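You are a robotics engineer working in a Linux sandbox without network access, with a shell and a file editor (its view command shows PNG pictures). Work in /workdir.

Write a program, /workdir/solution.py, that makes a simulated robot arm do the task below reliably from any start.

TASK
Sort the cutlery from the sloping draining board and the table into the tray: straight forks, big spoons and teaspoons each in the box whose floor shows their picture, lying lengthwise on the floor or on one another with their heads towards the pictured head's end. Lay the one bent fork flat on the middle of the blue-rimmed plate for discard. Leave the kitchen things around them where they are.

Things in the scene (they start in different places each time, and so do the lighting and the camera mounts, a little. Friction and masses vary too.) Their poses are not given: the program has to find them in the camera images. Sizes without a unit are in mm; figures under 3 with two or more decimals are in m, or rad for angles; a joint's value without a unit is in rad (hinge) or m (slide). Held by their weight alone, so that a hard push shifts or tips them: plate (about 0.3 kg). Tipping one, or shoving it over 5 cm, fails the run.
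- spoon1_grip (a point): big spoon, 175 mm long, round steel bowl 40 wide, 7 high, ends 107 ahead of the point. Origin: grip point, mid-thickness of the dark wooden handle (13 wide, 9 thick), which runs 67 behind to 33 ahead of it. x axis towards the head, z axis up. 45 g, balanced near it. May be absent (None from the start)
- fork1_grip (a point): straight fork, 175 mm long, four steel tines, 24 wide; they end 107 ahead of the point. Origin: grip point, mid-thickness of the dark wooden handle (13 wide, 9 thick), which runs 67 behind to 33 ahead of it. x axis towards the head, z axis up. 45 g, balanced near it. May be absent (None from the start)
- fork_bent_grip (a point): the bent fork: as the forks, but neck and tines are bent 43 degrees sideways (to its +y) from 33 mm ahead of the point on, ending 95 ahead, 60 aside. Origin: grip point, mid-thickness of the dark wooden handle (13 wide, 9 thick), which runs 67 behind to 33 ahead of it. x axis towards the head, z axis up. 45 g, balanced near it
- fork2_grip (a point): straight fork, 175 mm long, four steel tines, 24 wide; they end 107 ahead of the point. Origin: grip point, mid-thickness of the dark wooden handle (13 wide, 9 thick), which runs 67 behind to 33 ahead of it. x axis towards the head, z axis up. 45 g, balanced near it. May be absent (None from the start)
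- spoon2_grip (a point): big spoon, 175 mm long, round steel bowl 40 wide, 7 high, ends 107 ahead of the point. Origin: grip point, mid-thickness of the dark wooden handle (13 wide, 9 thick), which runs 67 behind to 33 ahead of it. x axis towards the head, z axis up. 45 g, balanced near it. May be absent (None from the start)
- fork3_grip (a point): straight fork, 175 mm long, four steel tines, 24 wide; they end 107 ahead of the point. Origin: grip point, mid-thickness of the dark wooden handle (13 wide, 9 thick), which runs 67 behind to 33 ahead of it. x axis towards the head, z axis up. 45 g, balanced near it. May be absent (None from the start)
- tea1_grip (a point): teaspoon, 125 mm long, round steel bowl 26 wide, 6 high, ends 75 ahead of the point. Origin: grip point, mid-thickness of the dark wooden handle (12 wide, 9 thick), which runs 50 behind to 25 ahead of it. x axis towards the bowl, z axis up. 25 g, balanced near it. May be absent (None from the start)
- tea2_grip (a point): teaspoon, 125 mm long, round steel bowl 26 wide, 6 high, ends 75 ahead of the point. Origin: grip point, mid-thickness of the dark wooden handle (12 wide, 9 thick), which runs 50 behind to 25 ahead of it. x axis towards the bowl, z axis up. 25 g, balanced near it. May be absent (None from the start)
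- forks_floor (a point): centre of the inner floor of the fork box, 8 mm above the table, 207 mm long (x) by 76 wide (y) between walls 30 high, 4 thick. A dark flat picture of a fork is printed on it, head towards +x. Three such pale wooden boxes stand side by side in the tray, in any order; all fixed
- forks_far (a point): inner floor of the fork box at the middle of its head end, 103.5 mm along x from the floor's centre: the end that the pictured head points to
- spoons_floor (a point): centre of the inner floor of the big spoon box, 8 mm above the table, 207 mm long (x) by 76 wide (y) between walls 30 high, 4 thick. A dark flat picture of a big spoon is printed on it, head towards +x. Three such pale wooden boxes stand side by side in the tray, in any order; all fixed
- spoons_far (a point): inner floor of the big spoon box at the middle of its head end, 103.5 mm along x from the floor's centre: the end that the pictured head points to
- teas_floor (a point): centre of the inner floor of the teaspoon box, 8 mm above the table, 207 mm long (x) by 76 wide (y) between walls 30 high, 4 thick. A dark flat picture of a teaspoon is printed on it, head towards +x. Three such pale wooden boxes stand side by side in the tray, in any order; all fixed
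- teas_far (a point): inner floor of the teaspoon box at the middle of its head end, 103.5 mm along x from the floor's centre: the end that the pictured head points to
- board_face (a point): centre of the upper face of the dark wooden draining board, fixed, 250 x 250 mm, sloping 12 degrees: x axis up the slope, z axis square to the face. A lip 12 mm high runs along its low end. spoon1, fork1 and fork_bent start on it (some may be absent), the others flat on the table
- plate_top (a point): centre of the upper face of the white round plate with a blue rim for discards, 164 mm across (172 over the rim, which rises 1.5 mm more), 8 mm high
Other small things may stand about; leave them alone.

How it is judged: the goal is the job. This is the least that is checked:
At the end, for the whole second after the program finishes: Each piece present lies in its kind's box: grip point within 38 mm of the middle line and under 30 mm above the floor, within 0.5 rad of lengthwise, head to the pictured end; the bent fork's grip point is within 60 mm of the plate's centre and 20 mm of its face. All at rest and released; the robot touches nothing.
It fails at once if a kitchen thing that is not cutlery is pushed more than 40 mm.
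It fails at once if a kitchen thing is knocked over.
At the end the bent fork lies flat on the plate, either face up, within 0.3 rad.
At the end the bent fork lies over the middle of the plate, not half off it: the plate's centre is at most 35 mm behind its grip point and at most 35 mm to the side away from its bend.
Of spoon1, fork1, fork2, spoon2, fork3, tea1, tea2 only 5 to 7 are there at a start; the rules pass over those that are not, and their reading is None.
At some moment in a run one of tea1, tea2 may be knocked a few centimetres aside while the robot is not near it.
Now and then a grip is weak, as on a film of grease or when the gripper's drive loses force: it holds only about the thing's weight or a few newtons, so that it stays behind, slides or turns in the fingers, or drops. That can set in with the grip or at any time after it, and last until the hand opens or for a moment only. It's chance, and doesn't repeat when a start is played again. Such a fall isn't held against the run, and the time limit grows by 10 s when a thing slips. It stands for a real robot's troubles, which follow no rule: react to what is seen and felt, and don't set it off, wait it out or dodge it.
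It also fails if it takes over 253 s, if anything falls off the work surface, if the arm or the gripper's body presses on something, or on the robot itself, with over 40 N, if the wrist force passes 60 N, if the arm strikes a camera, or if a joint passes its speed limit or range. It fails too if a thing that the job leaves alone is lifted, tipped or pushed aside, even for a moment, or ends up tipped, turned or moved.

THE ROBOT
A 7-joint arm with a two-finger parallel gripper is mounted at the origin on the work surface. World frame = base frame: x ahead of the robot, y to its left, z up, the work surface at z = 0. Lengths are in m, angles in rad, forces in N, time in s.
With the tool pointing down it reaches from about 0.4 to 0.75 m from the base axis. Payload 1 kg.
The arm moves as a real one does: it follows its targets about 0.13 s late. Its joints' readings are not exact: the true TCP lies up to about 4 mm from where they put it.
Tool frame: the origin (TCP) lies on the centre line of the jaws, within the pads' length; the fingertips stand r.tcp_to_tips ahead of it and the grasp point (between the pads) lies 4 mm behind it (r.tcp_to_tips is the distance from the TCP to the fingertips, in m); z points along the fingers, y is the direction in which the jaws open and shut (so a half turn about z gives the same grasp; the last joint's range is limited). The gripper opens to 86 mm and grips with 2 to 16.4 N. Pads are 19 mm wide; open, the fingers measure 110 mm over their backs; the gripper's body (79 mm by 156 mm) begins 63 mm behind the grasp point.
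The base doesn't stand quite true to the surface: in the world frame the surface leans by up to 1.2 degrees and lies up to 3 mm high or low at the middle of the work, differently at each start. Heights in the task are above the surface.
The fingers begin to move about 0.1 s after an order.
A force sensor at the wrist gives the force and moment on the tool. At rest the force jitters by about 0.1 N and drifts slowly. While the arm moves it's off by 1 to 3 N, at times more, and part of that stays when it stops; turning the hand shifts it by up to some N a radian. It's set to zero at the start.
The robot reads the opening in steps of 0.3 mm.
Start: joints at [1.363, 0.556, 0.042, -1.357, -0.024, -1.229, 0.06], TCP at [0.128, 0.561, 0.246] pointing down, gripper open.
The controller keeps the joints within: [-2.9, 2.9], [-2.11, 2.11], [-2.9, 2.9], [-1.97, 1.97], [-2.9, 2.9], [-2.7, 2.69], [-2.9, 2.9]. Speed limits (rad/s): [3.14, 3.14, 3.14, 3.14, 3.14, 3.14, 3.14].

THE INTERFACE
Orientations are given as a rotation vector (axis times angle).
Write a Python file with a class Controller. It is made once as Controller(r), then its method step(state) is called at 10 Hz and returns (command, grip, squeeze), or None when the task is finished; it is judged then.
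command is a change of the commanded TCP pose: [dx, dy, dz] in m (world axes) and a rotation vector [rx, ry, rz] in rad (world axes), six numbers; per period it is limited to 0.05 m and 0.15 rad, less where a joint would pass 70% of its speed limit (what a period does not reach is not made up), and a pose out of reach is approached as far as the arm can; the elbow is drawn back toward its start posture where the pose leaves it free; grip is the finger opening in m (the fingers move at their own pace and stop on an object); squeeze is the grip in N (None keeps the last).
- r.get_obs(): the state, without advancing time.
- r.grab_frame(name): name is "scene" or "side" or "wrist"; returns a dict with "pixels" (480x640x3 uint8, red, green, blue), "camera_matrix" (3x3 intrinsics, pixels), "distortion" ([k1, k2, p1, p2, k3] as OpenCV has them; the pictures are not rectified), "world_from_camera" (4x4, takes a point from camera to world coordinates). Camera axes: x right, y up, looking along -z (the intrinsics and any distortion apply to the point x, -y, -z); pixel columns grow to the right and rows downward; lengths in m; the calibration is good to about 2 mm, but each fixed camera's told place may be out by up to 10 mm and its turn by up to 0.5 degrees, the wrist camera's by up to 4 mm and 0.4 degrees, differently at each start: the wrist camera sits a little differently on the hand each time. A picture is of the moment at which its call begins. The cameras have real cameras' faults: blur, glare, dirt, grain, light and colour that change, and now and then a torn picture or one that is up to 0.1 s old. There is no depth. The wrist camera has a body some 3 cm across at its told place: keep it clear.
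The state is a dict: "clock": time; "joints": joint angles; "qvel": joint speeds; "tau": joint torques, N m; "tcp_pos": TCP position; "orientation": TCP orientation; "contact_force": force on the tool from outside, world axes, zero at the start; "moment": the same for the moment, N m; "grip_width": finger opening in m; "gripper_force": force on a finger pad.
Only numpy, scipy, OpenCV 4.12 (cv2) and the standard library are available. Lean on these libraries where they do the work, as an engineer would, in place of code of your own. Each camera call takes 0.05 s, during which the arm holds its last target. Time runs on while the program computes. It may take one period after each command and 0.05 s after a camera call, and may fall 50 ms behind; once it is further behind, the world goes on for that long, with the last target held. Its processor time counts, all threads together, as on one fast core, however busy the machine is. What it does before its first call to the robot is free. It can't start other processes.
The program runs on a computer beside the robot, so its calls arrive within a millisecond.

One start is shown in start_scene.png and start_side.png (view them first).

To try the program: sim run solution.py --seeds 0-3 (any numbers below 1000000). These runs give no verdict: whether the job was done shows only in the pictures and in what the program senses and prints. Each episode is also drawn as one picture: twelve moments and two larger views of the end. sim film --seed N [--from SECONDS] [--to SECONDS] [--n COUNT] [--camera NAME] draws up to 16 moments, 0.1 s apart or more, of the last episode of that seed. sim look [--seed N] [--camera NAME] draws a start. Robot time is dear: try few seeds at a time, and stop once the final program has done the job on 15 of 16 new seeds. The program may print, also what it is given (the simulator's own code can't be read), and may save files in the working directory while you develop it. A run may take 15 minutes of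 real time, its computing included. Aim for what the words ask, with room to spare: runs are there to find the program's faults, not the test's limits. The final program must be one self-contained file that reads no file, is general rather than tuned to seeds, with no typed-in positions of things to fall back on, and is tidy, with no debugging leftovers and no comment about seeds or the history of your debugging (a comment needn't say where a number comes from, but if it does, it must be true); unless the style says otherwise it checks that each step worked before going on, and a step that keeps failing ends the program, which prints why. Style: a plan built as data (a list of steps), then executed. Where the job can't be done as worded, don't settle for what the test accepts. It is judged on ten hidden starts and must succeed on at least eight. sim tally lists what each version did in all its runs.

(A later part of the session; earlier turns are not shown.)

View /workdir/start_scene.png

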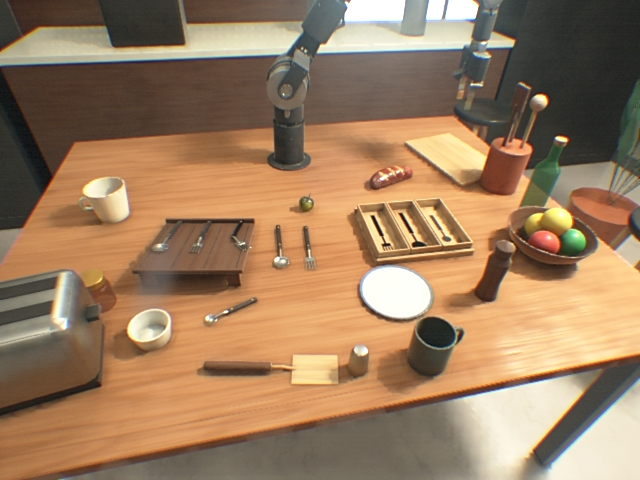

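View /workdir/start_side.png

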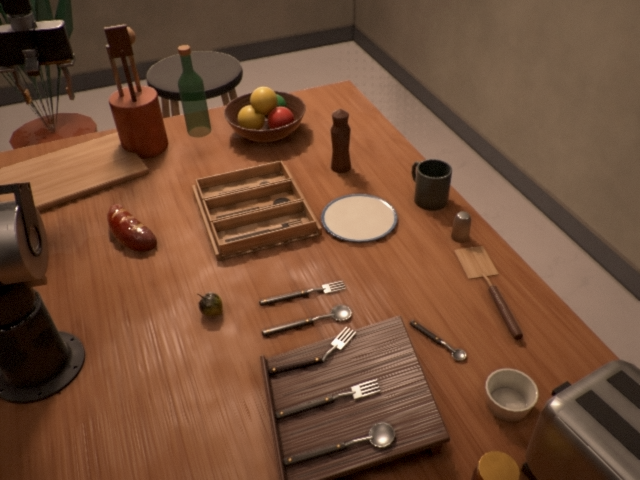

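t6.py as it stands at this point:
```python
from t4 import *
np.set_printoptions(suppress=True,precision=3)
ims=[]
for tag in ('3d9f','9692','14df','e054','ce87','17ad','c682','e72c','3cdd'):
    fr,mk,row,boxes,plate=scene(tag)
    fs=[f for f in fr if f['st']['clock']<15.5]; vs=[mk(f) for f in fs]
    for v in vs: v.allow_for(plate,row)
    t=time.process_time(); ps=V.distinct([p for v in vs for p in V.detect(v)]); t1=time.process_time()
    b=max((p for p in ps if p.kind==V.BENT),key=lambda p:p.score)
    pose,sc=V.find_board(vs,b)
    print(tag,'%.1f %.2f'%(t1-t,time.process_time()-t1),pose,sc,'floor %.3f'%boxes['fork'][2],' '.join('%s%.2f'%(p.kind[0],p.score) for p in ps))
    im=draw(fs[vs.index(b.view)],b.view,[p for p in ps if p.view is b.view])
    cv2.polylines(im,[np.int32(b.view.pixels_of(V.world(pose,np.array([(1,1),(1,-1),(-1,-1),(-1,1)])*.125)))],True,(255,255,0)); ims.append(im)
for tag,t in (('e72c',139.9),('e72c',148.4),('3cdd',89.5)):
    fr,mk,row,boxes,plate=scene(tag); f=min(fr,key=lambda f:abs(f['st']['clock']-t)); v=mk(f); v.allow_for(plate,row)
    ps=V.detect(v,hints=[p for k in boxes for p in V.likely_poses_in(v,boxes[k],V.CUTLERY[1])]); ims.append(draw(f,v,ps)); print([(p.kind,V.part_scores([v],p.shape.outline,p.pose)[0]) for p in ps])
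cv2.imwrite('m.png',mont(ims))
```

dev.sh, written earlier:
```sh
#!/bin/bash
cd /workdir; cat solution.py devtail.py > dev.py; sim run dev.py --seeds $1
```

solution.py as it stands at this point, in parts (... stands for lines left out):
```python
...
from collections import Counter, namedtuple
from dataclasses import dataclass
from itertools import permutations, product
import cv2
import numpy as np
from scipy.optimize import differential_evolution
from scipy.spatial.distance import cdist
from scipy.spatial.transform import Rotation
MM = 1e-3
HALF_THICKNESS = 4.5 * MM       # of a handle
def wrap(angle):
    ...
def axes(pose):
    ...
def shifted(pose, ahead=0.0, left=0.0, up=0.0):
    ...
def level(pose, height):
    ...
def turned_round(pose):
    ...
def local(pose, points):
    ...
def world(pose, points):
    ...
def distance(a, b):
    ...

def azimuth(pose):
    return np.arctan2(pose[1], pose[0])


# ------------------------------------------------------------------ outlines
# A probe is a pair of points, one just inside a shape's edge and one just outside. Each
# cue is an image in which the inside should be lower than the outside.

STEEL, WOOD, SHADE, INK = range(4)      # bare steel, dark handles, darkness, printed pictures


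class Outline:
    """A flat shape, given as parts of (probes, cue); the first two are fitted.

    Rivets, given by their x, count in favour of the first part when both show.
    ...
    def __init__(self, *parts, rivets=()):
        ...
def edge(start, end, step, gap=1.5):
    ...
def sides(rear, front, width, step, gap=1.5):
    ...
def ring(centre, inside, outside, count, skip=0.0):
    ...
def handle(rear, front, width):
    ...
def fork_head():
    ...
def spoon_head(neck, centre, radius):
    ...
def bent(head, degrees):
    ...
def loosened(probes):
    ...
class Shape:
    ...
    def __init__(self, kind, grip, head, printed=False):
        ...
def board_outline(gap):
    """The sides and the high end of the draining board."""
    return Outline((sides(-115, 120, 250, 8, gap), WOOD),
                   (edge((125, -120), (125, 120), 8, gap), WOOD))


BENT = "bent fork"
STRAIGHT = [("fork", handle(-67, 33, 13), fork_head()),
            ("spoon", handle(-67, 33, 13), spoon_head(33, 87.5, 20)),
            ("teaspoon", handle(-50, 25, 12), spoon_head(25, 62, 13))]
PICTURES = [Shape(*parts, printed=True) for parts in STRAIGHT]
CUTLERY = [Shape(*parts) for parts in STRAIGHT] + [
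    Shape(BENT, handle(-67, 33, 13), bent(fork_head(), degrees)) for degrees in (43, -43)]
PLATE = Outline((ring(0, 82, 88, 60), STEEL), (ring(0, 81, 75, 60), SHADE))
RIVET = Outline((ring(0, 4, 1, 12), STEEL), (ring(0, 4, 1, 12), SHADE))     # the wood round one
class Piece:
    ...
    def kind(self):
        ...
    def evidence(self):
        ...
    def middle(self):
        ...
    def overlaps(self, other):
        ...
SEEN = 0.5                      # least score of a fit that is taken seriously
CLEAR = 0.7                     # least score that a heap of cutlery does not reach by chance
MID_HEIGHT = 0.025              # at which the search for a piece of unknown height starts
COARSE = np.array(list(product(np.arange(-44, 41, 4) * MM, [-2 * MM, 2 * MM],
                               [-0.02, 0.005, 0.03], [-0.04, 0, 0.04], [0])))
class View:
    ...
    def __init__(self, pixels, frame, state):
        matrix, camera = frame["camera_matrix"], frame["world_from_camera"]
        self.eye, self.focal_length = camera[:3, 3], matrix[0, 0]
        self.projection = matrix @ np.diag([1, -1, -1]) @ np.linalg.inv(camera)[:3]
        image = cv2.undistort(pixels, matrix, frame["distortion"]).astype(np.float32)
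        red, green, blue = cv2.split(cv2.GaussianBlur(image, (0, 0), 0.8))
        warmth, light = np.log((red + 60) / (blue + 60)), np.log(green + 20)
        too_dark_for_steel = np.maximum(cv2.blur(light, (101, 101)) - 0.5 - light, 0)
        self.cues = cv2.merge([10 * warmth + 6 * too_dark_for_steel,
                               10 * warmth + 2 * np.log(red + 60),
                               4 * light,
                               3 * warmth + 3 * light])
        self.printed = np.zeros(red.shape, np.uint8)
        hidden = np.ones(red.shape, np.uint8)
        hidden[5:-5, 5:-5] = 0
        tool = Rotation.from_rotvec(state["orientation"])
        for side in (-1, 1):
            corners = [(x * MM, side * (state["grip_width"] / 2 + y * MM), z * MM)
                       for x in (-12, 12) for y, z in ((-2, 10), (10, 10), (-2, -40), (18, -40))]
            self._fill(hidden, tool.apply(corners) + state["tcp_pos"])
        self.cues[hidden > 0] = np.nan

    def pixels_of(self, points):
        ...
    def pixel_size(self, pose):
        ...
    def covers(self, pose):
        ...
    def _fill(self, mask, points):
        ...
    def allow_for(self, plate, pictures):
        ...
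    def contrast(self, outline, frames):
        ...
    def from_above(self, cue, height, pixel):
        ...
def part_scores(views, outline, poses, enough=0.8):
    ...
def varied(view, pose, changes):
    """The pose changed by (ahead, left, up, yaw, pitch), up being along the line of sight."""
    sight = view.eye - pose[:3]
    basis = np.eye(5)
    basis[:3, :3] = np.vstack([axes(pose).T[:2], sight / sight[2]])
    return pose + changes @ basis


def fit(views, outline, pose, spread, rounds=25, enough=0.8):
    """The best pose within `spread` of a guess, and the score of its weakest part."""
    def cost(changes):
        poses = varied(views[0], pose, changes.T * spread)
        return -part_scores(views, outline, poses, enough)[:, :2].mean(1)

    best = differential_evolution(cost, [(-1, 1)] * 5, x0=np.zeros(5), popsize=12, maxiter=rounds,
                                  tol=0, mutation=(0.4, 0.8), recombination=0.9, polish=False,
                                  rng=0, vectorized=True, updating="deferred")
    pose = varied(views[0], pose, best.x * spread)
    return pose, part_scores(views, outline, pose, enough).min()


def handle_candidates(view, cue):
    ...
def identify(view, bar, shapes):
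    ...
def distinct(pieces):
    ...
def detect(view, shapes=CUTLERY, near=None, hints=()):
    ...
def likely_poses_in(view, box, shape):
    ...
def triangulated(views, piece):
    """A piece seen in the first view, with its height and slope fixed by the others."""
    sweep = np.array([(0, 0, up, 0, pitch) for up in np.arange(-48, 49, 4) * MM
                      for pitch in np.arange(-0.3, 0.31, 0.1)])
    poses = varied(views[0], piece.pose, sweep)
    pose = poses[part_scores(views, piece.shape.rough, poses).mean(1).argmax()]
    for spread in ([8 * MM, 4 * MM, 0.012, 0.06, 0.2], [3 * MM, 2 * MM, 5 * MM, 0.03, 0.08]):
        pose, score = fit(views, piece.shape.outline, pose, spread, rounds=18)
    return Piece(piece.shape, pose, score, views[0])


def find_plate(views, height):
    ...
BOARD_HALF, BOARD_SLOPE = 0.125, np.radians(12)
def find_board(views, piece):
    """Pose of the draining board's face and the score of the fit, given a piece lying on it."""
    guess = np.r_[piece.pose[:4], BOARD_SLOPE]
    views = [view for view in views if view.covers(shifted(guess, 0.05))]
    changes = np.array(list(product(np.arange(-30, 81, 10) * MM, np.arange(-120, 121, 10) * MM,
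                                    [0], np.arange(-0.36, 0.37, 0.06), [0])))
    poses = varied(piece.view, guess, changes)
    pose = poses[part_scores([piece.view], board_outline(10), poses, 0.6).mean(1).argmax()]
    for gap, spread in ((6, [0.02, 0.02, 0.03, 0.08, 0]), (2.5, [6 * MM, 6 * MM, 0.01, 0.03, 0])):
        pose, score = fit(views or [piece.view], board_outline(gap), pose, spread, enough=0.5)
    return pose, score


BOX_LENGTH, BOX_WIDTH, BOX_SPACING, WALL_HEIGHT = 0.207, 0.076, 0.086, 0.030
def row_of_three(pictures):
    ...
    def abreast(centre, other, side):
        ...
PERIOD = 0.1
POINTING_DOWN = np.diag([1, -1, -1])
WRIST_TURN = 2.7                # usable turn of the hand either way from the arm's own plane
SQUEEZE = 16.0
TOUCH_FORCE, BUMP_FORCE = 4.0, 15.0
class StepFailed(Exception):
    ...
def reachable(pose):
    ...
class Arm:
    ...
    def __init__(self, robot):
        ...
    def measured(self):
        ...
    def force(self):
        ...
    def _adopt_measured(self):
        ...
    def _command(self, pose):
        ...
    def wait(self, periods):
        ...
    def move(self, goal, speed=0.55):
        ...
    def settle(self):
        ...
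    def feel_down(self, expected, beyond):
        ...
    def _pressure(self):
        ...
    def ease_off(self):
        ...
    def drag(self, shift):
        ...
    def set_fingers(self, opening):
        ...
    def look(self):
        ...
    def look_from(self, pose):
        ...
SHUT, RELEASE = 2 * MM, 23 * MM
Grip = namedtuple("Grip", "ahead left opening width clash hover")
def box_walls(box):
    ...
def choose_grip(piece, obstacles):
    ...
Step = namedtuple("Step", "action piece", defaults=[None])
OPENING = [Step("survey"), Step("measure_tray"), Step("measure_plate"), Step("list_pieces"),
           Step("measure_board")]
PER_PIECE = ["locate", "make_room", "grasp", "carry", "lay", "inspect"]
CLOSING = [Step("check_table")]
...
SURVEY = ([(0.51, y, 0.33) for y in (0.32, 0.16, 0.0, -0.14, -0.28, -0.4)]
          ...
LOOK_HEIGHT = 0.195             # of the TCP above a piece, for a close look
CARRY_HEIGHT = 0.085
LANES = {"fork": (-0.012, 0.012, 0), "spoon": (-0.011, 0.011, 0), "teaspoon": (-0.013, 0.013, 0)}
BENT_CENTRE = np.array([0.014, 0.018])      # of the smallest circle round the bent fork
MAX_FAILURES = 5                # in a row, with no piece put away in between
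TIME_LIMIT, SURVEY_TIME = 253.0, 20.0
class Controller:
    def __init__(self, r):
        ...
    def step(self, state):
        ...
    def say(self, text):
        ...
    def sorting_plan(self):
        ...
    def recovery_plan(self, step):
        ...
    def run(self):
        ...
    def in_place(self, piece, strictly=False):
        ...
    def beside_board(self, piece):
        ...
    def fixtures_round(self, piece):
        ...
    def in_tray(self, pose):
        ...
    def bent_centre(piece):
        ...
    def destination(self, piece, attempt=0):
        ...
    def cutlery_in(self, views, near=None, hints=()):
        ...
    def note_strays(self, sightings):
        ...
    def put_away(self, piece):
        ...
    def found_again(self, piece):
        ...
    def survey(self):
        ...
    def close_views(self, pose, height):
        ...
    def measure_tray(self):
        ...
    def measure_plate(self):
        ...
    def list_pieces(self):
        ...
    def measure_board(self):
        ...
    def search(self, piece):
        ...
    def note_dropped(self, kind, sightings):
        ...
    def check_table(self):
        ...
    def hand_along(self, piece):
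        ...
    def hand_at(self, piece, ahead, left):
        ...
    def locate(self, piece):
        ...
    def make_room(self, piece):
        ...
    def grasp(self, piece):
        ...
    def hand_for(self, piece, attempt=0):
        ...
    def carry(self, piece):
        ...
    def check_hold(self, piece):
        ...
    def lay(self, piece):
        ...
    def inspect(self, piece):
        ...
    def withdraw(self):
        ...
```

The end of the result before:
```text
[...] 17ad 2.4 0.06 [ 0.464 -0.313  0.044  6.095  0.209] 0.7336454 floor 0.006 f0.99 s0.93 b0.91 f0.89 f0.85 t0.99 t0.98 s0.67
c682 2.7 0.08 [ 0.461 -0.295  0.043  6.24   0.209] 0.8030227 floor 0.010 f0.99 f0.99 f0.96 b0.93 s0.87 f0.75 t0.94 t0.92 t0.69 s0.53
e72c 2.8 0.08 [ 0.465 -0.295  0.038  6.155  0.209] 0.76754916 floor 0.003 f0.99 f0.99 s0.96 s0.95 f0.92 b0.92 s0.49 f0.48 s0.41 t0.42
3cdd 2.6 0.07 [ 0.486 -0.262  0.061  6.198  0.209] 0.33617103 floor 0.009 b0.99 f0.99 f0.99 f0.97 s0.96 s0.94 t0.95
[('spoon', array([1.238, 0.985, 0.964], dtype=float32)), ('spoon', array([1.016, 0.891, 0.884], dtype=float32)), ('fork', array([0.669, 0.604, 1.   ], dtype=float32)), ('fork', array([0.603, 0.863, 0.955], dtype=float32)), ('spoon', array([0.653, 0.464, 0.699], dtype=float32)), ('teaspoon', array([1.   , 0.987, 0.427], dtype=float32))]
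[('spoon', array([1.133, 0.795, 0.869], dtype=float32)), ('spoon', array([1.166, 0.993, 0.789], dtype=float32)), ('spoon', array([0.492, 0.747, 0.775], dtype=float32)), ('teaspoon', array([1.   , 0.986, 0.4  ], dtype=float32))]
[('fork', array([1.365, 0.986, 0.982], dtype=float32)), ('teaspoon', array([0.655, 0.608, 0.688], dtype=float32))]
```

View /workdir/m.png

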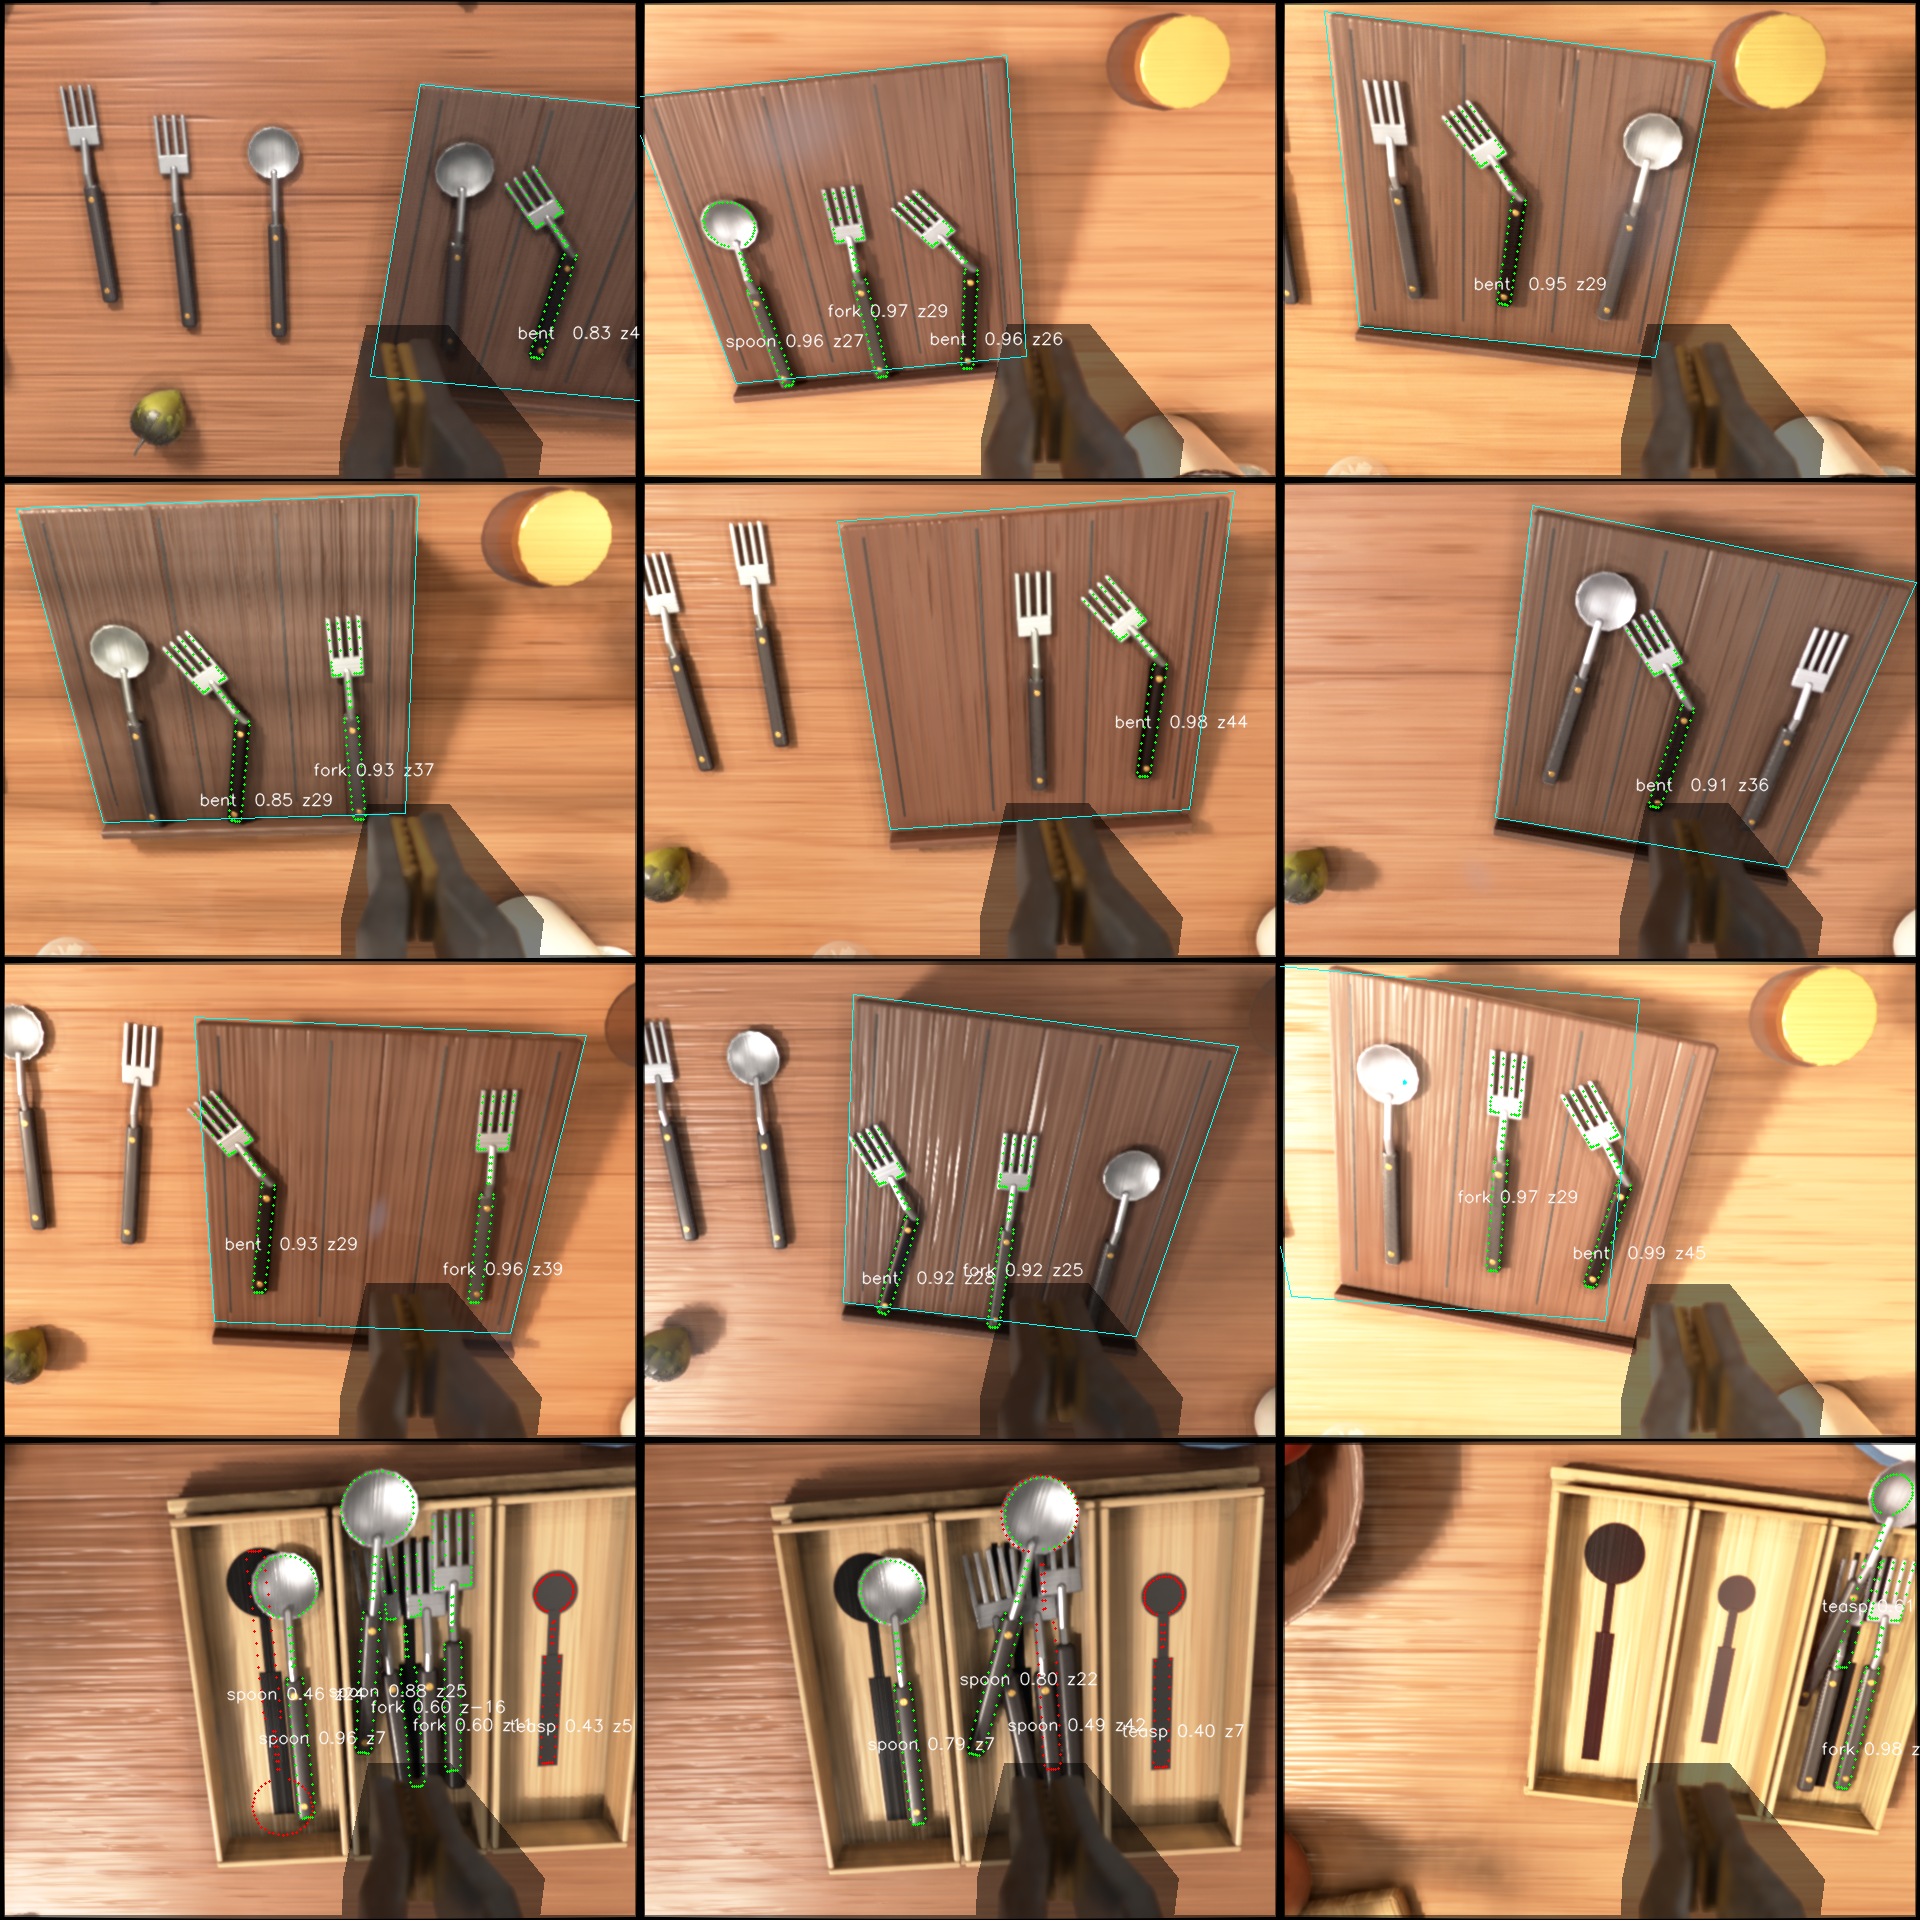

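```bash
cd /workdir; python3 - <<'E'
exec(open('ed.py').read())
rep('''8, gap), WOOD),
                   (edge((125, -120), (125, 120), 8, gap), WOOD))''','''8, gap), INK),
                   (edge((128, -120), (128, 120), 8, gap), INK))''')
rep('''    views = [view for view in views if view.covers(shifted(guess, 0.05))]
''','''    views = [view for view in views if view is piece.view or view.covers(shifted(guess, 0.05))]
''')
rep("part_scores([piece.view], board_outline(10), poses, 0.6)","part_scores(views, board_outline(10), poses, 0.5)")
rep("fit(views or [piece.view], ","fit(views, ")
save()
E
OMP_NUM_THREADS=1 python3 t6.py | cut -c1-80 | head -9; python3 -c "
import cv2;m=cv2.imread('m.png');cv2.imwrite('m.png',cv2.resize(m[:1440],None,fx=.6,fy=.6,interpolation=cv2.INTER_AREA))"
```

View /workdir/m.png

```text
3d9f 2.2 0.09 [ 0.452 -0.311  0.041  6.19   0.209] 0.6358154 floor 0.009 f0.98 f
9692 2.8 0.08 [ 0.451 -0.292  0.035  0.102  0.209] 0.7694757 floor 0.009 f1.00 f
14df 2.5 0.08 [ 0.475 -0.309  0.034  6.156  0.209] 0.68465626 floor -0.000 f1.00
e054 2.5 0.08 [ 0.481 -0.313  0.042  6.318  0.209] 0.67324924 floor 0.007 f0.99 
ce87 2.5 0.08 [ 0.481 -0.31   0.039  0.074  0.209] 0.528301 floor 0.012 f0.99 s0
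17ad 2.4 0.09 [ 0.469 -0.315  0.044  6.098  0.209] 0.46247116 floor 0.006 f0.99 
c682 2.6 0.11 [ 0.458 -0.295  0.043  6.242  0.209] 0.7706256 floor 0.010 f0.99 f
e72c 2.8 0.12 [ 0.462 -0.298  0.045  6.153  0.209] 0.34554005 floor 0.003 f0.99 
3cdd 2.6 0.08 [ 0.488 -0.308  0.049  6.096  0.209] 0.34209082 floor 0.009 b0.99
```

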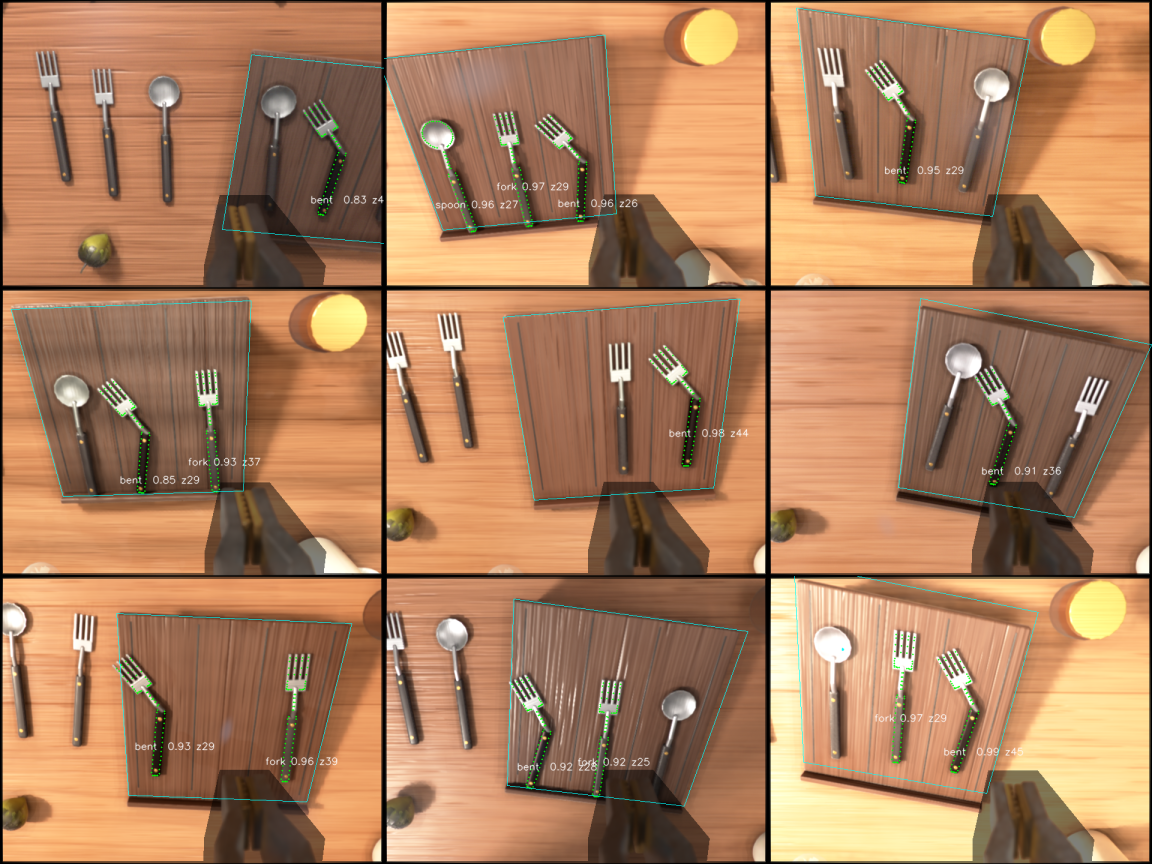

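```bash
cd /workdir; python3 - <<'E'
exec(open('ed.py').read())
rep('''8, gap), INK),
                   (edge((128, -120), (128, 120), 8, gap), INK))''','''8, gap), BOARD),
                   (edge((128, -120), (128, 120), 8, gap), BOARD))''')
rep('''STEEL, WOOD, SHADE, INK = range(4)      # bare steel, dark handles, darkness, printed pictures''','''# They stand for bare steel, dark handles, darkness, printed pictures and the draining board.

STEEL, WOOD, SHADE, INK, BOARD = range(5)''')
rep('''lower than the outside.

# They''','''lower than the outside.
# They''')
rep('''                               3 * warmth + 3 * light])''','''                               3 * warmth + 3 * light,
                               12 * (light - np.log(blue + 20))])''')
save()
E
OMP_NUM_THREADS=1 python3 t6.py | cut -c1-130 | head -9; python3 -c "
import cv2;m=cv2.imread('m.png');cv2.imwrite('m.png',cv2.resize(m[:1440],None,fx=.6,fy=.6,interpolation=cv2.INTER_AREA))"; sim tally
```

View /workdir/m.png

```text
3d9f 2.2 0.10 [ 0.454 -0.311  0.038  6.187  0.209] 0.8570123 floor 0.009 f0.98 f0.98 s0.93 s0.91 b0.83 t0.92 t0.90 f0.48 t0.60
9692 2.9 0.09 [ 0.45  -0.29   0.036  0.1    0.209] 0.87827736 floor 0.009 f1.00 f0.97 b0.96 s0.96 s0.94 s0.94 t0.95 t0.90 f0.50 t0
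14df 2.6 0.09 [ 0.474 -0.307  0.033  6.157  0.209] 0.94238704 floor -0.000 f1.00 f1.00 s0.98 f0.97 b0.95 s0.94 t0.99 t0.97 f0.64 s
e054 2.7 0.09 [ 0.485 -0.312  0.041  6.319  0.209] 0.95064044 floor 0.007 f0.99 s0.99 f0.99 f0.93 s0.90 b0.85 t0.98 t0.97 t0.42
ce87 2.7 0.11 [ 0.482 -0.309  0.038  0.073  0.209] 0.65617734 floor 0.012 f0.99 s0.99 f0.99 f0.98 b0.98 t0.99 s0.68 f0.58 t0.46
17ad 2.6 0.13 [ 0.458 -0.312  0.043  6.098  0.209] 0.72574735 floor 0.006 f0.99 s0.93 b0.91 f0.89 f0.85 t0.99 t0.98 s0.67
c682 2.8 0.12 [ 0.456 -0.293  0.042  6.24   0.209] 0.7348123 floor 0.010 f0.99 f0.99 f0.96 b0.93 s0.87 f0.75 t0.94 t0.92 t0.69 s0.
e72c 2.9 0.14 [ 0.461 -0.295  0.036  6.158  0.209] 0.7046326 floor 0.003 f0.99 f0.99 s0.96 s0.95 f0.92 b0.92 s0.49 f0.48 s0.41 t0.
3cdd 2.8 0.12 [ 0.47  -0.304  0.04   6.091  0.209] 0.5497221 floor 0.009 b0.99 f0.99 f0.99 f0.97 s0.96 s0.94 t0.95
version 1, probe.py: 1 runs, on seeds 1; peak wrist force 0 N, highest fall 0 mm, largest shift of a thing to be left alone 0 mm
version 2, collect.py: 4 runs, on seeds 1,4-6; peak wrist force 15 N, highest fall 0 mm, largest shift of a thing to be left alone 0 mm
version 3, exp2b.py: 1 runs, on seeds 1; peak wrist force 12 N, highest fall 0 mm, largest shift of a thing to be left alone 0 mm
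version 4, exp2b.py: 1 runs, on seeds 1; peak wrist force 3 N, highest fall 118 mm, largest shift of a thing to be left alone 0 mm
version 5, dev.py: 1 runs, on seeds 1; peak wrist force 15 N, highest fall 1 mm, largest shift of a thing to be left alone 0 mm
version 6, dev.py: 4 runs, on seeds 10-13; peak wrist force 30 N, highest fall 2 mm, largest shift of a thing to be left alone 0 mm
version 7, exp3.py: 1 runs, on seeds 10; peak wrist force 11 N, highest fall 0 mm, largest shift of a thing to be left alone 0 mm
version 8, dev.py: 4 runs, on seeds 20-23; peak wrist force 15 N, highest fall 52 mm, largest shift of a thing to be left alone 0 mm
version 9, dev.py: 4 runs, on seeds 20-23; peak wrist force 60 N, highest fall 60 mm, largest shift of a thing to be left alone 0 mm
The program as it stands hasn't run.
```

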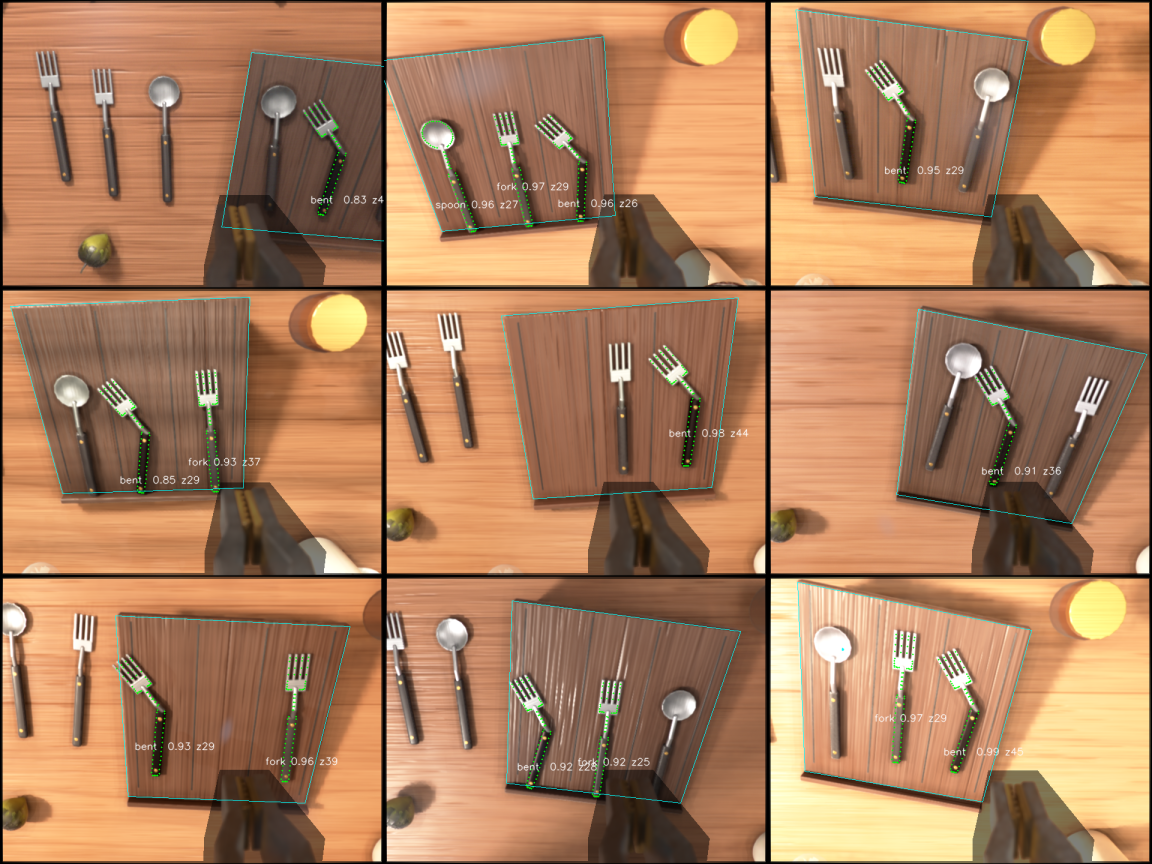

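```bash
cd /workdir; ./dev.sh 20,22,23 > o.txt; grep -v -e ' box at' -e held -e ' sees ' -e '^ *1[89]\.. s .*seen' o.txt | cut -c1-170
```

```text
seed 20: ran (191.39 s, 19.34 s of it while the program computed)
  peaks (forces smoothed over 0.04 s; joint_speed as a share of its limit): {'wrist_N': 16.86, 'joint_speed': 0.57}
  printed:
    tag 17ad
      17.9 s  plate at [0.694 0.145 0.006]
      21.5 s  board at [ 0.458 -0.312  0.043], heading -0.18 0.73
      23.7 s  fork located at [ 0.472  0.045  0.002 -0.009  0.013], fit 1.00
      23.7 s    [0.    0.    0.032 0.013 0.    0.026]
      26.6 s    touch 0.000299854946153355
      27.5 s    grip 0.012784 16.0 [0.9 0.7 6. ] [-0.0009  0.0017  0.0012]
       INJECT 27.5083 [0.471 0.047 0.007]
      28.0 s  carry fork failed: it slipped out of the fingers
      31.7 s  fork seen at [0.471 0.047], fit 1.00
      34.6 s  fork located at [ 0.471  0.047  0.    -0.015  0.008], fit 1.00
      34.6 s    [0.    0.    0.032 0.013 0.    0.026]
      37.5 s    touch 0.002055144813020217
      38.3 s    grip 0.012784 16.0 [ 1.5 -0.1  0.9] [-0.0023 -0.0016  0.003 ]
      44.1 s    touch -0.006705516338367674
      47.0 s  fork put away
      52.1 s  teaspoon located at [ 0.681 -0.05   0.004  4.989  0.013], fit 0.95
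      52.1 s    [0.    0.    0.032 0.013 0.    0.026]
      55.1 s    touch 0.0003418967089162698
      56.0 s    grip 0.011696 16.0 [ 1.4 -1.5 -0.3] [-0.0003 -0.0005  0.0011]
       INJECT 57.8667 [0.598 0.058 0.085]
      58.4 s  carry teaspoon failed: it slipped out of the fingers
      62.6 s  teaspoon seen at [0.56  0.099], fit 0.99
      65.9 s  teaspoon located at [0.562 0.099 0.005 5.853 0.027], fit 0.99
      65.9 s    [0.     0.     0.032  0.013  0.     0.0478]
      69.6 s    touch -0.0031642923865422947
      70.4 s    grip 0.011696 16.9 [ 0.6 -0.8  2.5] [-0.0014  0.0001 -0.0032]
      75.8 s    touch 0.0012361628079949998
      78.6 s  teaspoon put away
      82.4 s  spoon located at [ 0.469 -0.232  0.048  5.98   0.232], fit 0.97
      82.4 s    [0.    0.    0.032 0.013 0.    0.026]
      85.9 s    touch -0.005094953963908819
      86.8 s    grip 0.012784 16.0 [ 0.6 -0.1  5.4] [-0.001   0.0002 -0.0042]
       INJECT 88.8667 [0.501 0.117 0.101]
      89.4 s  carry spoon failed: it slipped out of the fingers
      92.6 s  spoon seen at [0.465 0.193], fit 0.99
      95.7 s  spoon located at [0.466 0.193 0.013 0.042 0.056], fit 0.95
      95.7 s    [ 0.046  -0.002   0.014   0.005   0.      0.0383]
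      99.9 s    touch -0.007390651408431685
     100.7 s    grip 0.005712 16.0 [ 1.3 -0.8  3.7] [-0.      0.0005 -0.0053]
     104.9 s    touch 0.004525728809050125
     107.7 s  spoon put away
     111.9 s  teaspoon located at [ 0.68  -0.221  0.006  1.268 -0.003], fit 0.96
     111.9 s    [0.    0.    0.032 0.013 0.    0.026]
     115.0 s    touch 0.00015802068928972554
     115.9 s    grip 0.011696 16.0 [0.  0.4 0.4] [0.0005 0.0016 0.0013]
       INJECT 118.0667 [0.573 0.081 0.086]
     118.6 s  carry teaspoon failed: it slipped out of the fingers
     136.0 s  teaspoon seen at [0.529 0.09 ], fit 0.62
     142.1 s  bent fork located at [ 0.438 -0.309  0.042  6.053  0.217], fit 0.97
     142.1 s    [0.    0.    0.032 0.013 0.    0.026]
     145.5 s    touch -0.001270946669534286
     146.3 s    grip 0.012784 16.0 [ 0.8 -0.6  0.8] [-0.0018  0.0011 -0.0003]
     152.1 s    touch 0.0010215679386609553
     154.9 s  bent fork put away
     158.2 s  fork located at [ 0.427 -0.385  0.044  6.062  0.232], fit 0.97
     158.2 s    [0.    0.    0.032 0.013 0.    0.026]
     161.5 s    touch -0.0026942860830122344
     162.3 s    grip 0.012784 16.0 [ 1.3 -0.6  1.2] [-0.0013  0.0014 -0.0018]
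     169.3 s    touch -0.0024427182708880793
     172.1 s  fork put away
     175.0 s  no teaspoon there on a closer look
     187.1 s  finished; put away: {'fork': 2, 'teaspoon': 1, 'spoon': 1, 'bent fork': 1}; dropped and not seen again: ['teaspoon']
seed 22: ran (206.61 s, 27.96 s of it while the program computed)
  peaks (forces smoothed over 0.04 s; joint_speed as a share of its limit): {'wrist_N': 20.27, 'joint_speed': 0.44}
  printed:
    tag e72c
      17.9 s  plate at [0.691 0.137 0.003]
      21.9 s  board at [ 0.461 -0.295  0.036], heading -0.13 0.70
      24.2 s  fork located at [0.469 0.041 0.    0.147 0.028], fit 0.99
      24.2 s    [0.    0.    0.032 0.013 0.    0.026]
      27.2 s    touch 0.002113446838789353
      28.1 s    grip 0.012784 16.0 [-0.1  0.4  1.4] [-0.0019  0.0009  0.0036]
       INJECT 29.55 [0.471 0.096 0.088]
      30.1 s  carry fork failed: it slipped out of the fingers
      33.5 s  fork seen at [0.465 0.156], fit 0.96
      37.0 s  fork located at [0.465 0.157 0.006 6.334 0.025], fit 0.95
      37.0 s    [0.     0.     0.032  0.013  0.     0.0441]
      40.7 s    touch 0.003594364114037966
      41.6 s    grip 0.012784 16.0 [-0.5  1.2  6.7] [-0.0009  0.0014  0.0048]
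      46.5 s    touch -0.002383385743223833
      49.3 s  fork put away
      52.1 s  fork located at [ 0.479 -0.027 -0.001  0.069  0.013], fit 0.99
      52.1 s    [0.    0.    0.032 0.013 0.    0.026]
      55.0 s    touch 0.0031273225460595007
      55.8 s    grip 0.012784 16.0 [0.4 1.  1. ] [-0.0016  0.0005  0.0042]
       INJECT 57.6583 [0.48  0.142 0.088]
      58.2 s  carry fork failed: it slipped out of the fingers
      61.5 s  fork seen at [0.469 0.204], fit 0.99
      64.8 s  fork located at [0.468 0.205 0.036 0.025 0.014], fit 0.99
      64.8 s    [0.01  0.    0.032 0.013 0.    0.026]
      68.8 s    touch None
      70.0 s    grip 0.012784 16.0 [-0.   0.7  0.2] [-0.0019  0.0011 -0.0025]
      74.2 s    touch 0.003120182357892064
      77.0 s  fork put away
      79.9 s  spoon located at [ 0.473 -0.1    0.004  0.047  0.017], fit 0.96
      79.9 s    [0.    0.    0.032 0.013 0.    0.026]
      83.1 s    touch -0.0011577706405313977
      83.9 s    grip 0.012784 16.0 [0.  0.5 0.6] [-0.0017  0.0007 -0.0002]
       INJECT 85.7167 [0.504 0.046 0.088]
      86.2 s  carry spoon failed: it slipped out of the fingers
     102.2 s  spoon seen at [0.504 0.156], fit 0.55
     107.9 s  no spoon there on a closer look
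     111.1 s  bent fork located at [ 0.415 -0.207  0.03   5.975  0.199], fit 0.97
     111.1 s    [0.    0.    0.032 0.013 0.    0.026]
     114.4 s    touch 0.0014620691971366112
     115.2 s    grip 0.012784 16.0 [0.9 0.3 1.2] [-0.0014 -0.0001  0.0034]
     121.9 s    touch -0.002194573961514075
     124.7 s  bent fork put away
     127.9 s  fork located at [ 0.404 -0.286  0.032  6.197  0.199], fit 0.96
     127.9 s    [0.    0.    0.032 0.013 0.    0.026]
     131.4 s    touch 2.3301268431510607e-06
     132.2 s    grip 0.012784 16.0 [0.6 0.6 1.6] [-0.0018  0.0002  0.0015]
       INJECT 134.6417 [0.488 0.138 0.089]
     135.1 s  carry fork failed: it slipped out of the fingers
     139.4 s  fork seen at [0.472 0.2  ], fit 0.98
     143.2 s  fork located at [ 0.471  0.2    0.037 -0.005  0.019], fit 0.96
     143.2 s    [0.    0.    0.032 0.013 0.    0.026]
     147.7 s    touch None
     149.0 s    grip 0.012784 16.0 [ 0.5  3.9 -1.9] [-0.0027  0.0047 -0.0038]
     152.6 s    touch 0.013665285349589856
     155.4 s  fork put away
     159.8 s  spoon located at [ 0.394 -0.365  0.034  6.16   0.185], fit 0.97
     159.8 s    [0.    0.    0.032 0.013 0.    0.026]
     162.9 s    touch -0.0015067215141950677
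     163.8 s    grip 0.012784 16.0 [-0.2  1.4  6.5] [-0.0006  0.0005 -0.0001]
     170.2 s    touch 0.0020154803867398537
     172.9 s  spoon put away
     185.2 s  spoon seen at [0.509 0.163], fit 0.77
     190.4 s  no spoon there on a closer look
     202.3 s  finished; put away: {'fork': 3, 'bent fork': 1, 'spoon': 1}
seed 23: ran (232.34 s, 25.79 s of it while the program computed)
  peaks (forces smoothed over 0.04 s; joint_speed as a share of its limit): {'wrist_N': 33.55, 'joint_speed': 0.39}
  printed:
    tag 3cdd
      17.9 s  plate at [0.694 0.138 0.009]
      21.8 s  board at [ 0.47  -0.304  0.04 ], heading -0.19 0.55
      24.0 s  fork located at [ 0.482  0.044  0.008 -0.014  0.009], fit 0.99
      24.0 s    [0.    0.    0.032 0.013 0.    0.026]
      27.4 s    touch -0.003652960366587441
      28.2 s    grip 0.012784 16.0 [-0.7 -1.2 -0. ] [-0.0019 -0.0002 -0.0031]
       INJECT 29.6333 [0.476 0.075 0.085]
      30.1 s  carry fork failed: it slipped out of the fingers
      33.5 s  fork seen at [0.468 0.117], fit 0.77
      36.9 s  fork located at [0.469 0.119 0.009 6.234 0.014], fit 0.84
      36.9 s    [-0.03    0.      0.018   0.013   0.      0.0472]
      41.1 s    touch -0.004377608435191582
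      41.9 s    grip 0.013056 15.7 [-1.3 -0.5  4.8] [-0.0014  0.001  -0.0034]
      46.3 s    touch 0.002006662451148642
      49.9 s  fork put away
      52.3 s  fork located at [ 0.49  -0.029  0.008  6.169  0.01 ], fit 0.99
      52.3 s    [0.    0.    0.032 0.013 0.    0.026]
      55.6 s    touch -0.002886128505826115
      56.5 s    grip 0.012784 16.0 [-0.9 -1.   6.4] [-0.0001  0.001  -0.0015]
       INJECT 57.975 [0.49  0.028 0.084]
      58.5 s  carry fork failed: it slipped out of the fingers
      61.8 s  fork seen at [0.485 0.084], fit 0.99
      65.2 s  fork located at [0.486 0.086 0.007 6.179 0.003], fit 0.99
      65.2 s    [0.    0.    0.032 0.013 0.    0.026]
      68.4 s    touch -0.0025565993529538663
      69.3 s    grip 0.012784 16.0 [-1.  -1.3  6.7] [-0.0008  0.0025 -0.0013]
      73.9 s    touch 0.002344230887262091
      76.7 s  fork put away
      79.4 s  spoon located at [ 0.48  -0.103  0.012  0.071  0.018], fit 0.87
      79.4 s    [0.    0.    0.032 0.013 0.    0.026]
      82.8 s    touch -0.005847697179235727
      83.6 s    grip 0.012784 16.0 [-0.6 -1.3  0.4] [-0.0016  0.0009 -0.005 ]
       INJECT 85.625 [0.525 0.127 0.088]
      86.1 s  carry spoon failed: it slipped out of the fingers
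     102.1 s  spoon seen at [0.516 0.198], fit 0.88
     102.1 s  teaspoon seen at [ 0.624 -0.225], fit 0.96
     107.9 s  spoon located at [0.518 0.199 0.032 6.019 0.214], fit 0.76
     107.9 s    [-0.025   0.      0.018   0.013  -0.0089  0.0854]
     113.4 s    drag touch -0.0060588492236107955
     116.4 s  dragged the spoon aside
     118.8 s  no spoon there on a closer look
     121.9 s  spoon located at [ 0.467 -0.219  0.048  6.125  0.22 ], fit 0.96
     121.9 s    [0.    0.    0.032 0.013 0.    0.026]
     125.4 s    touch -0.005344441185508709
     126.2 s    grip 0.012784 16.0 [-0.8 -1.5 -0.1] [-0.0018  0.0011 -0.0041]
     131.9 s    touch 0.005593882111358646
     134.6 s  spoon put away
     139.0 s  teaspoon located at [ 0.626 -0.223  0.012  5.131  0.065], fit 0.91
     139.0 s    [0.038  0.     0.022  0.005  0.     0.0717]
     143.5 s    touch -0.005927451297605912
     144.4 s    grip 0.005712 16.0 [-2.  -0.8 -0.2] [-0.0001 -0.0001 -0.0041]
       INJECT 147.9417 [0.595 0.14  0.096]
     148.4 s  carry teaspoon failed: it slipped out of the fingers
     164.6 s  teaspoon seen at [0.515 0.211], fit 0.97
     169.8 s  teaspoon located at [0.516 0.213 0.045 6.071 0.077], fit 0.51
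     169.8 s    [0.    0.    0.032 0.013 0.    0.026]
     174.4 s    touch None
     175.7 s    grip 0.019584 15.5 [ 1.5  4.5 -6. ] [-0.0025  0.0047 -0.0101]
     175.7 s  grasp teaspoon failed: the fingers closed to 20 mm
     179.2 s  no teaspoon there on a closer look
     183.6 s  no teaspoon there on a closer look
     187.4 s  fork located at [ 0.461 -0.297  0.048  6.128  0.215], fit 0.99
     187.4 s    [0.    0.    0.032 0.013 0.    0.026]
     190.8 s    touch -0.0035044299878123535
     191.6 s    grip 0.012784 16.0 [-0.6 -1.2  0.1] [-0.0013  0.0004 -0.0019]
     196.7 s    touch 0.012471900101836065
     199.7 s  fork put away
     204.0 s  bent fork located at [ 0.446 -0.38   0.049  5.996  0.217], fit 0.99
     204.0 s    [0.    0.    0.032 0.013 0.    0.026]
     207.5 s    touch -0.004134284420410362
     208.3 s    grip 0.012784 16.0 [-0.6 -1.4  0.6] [-0.002   0.0012 -0.0035]
     214.2 s    touch 0.002745661630230557
     217.1 s  bent fork put away
     228.5 s  finished; put away: {'fork': 3, 'spoon': 1, 'bent fork': 1}
seed 20 drawn, picture: /workdir/pics/film_24_20.png
seed 22 drawn, picture: /workdir/pics/film_24_22.png
seed 23 drawn, picture: /workdir/pics/film_24_23.png
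3 run
```

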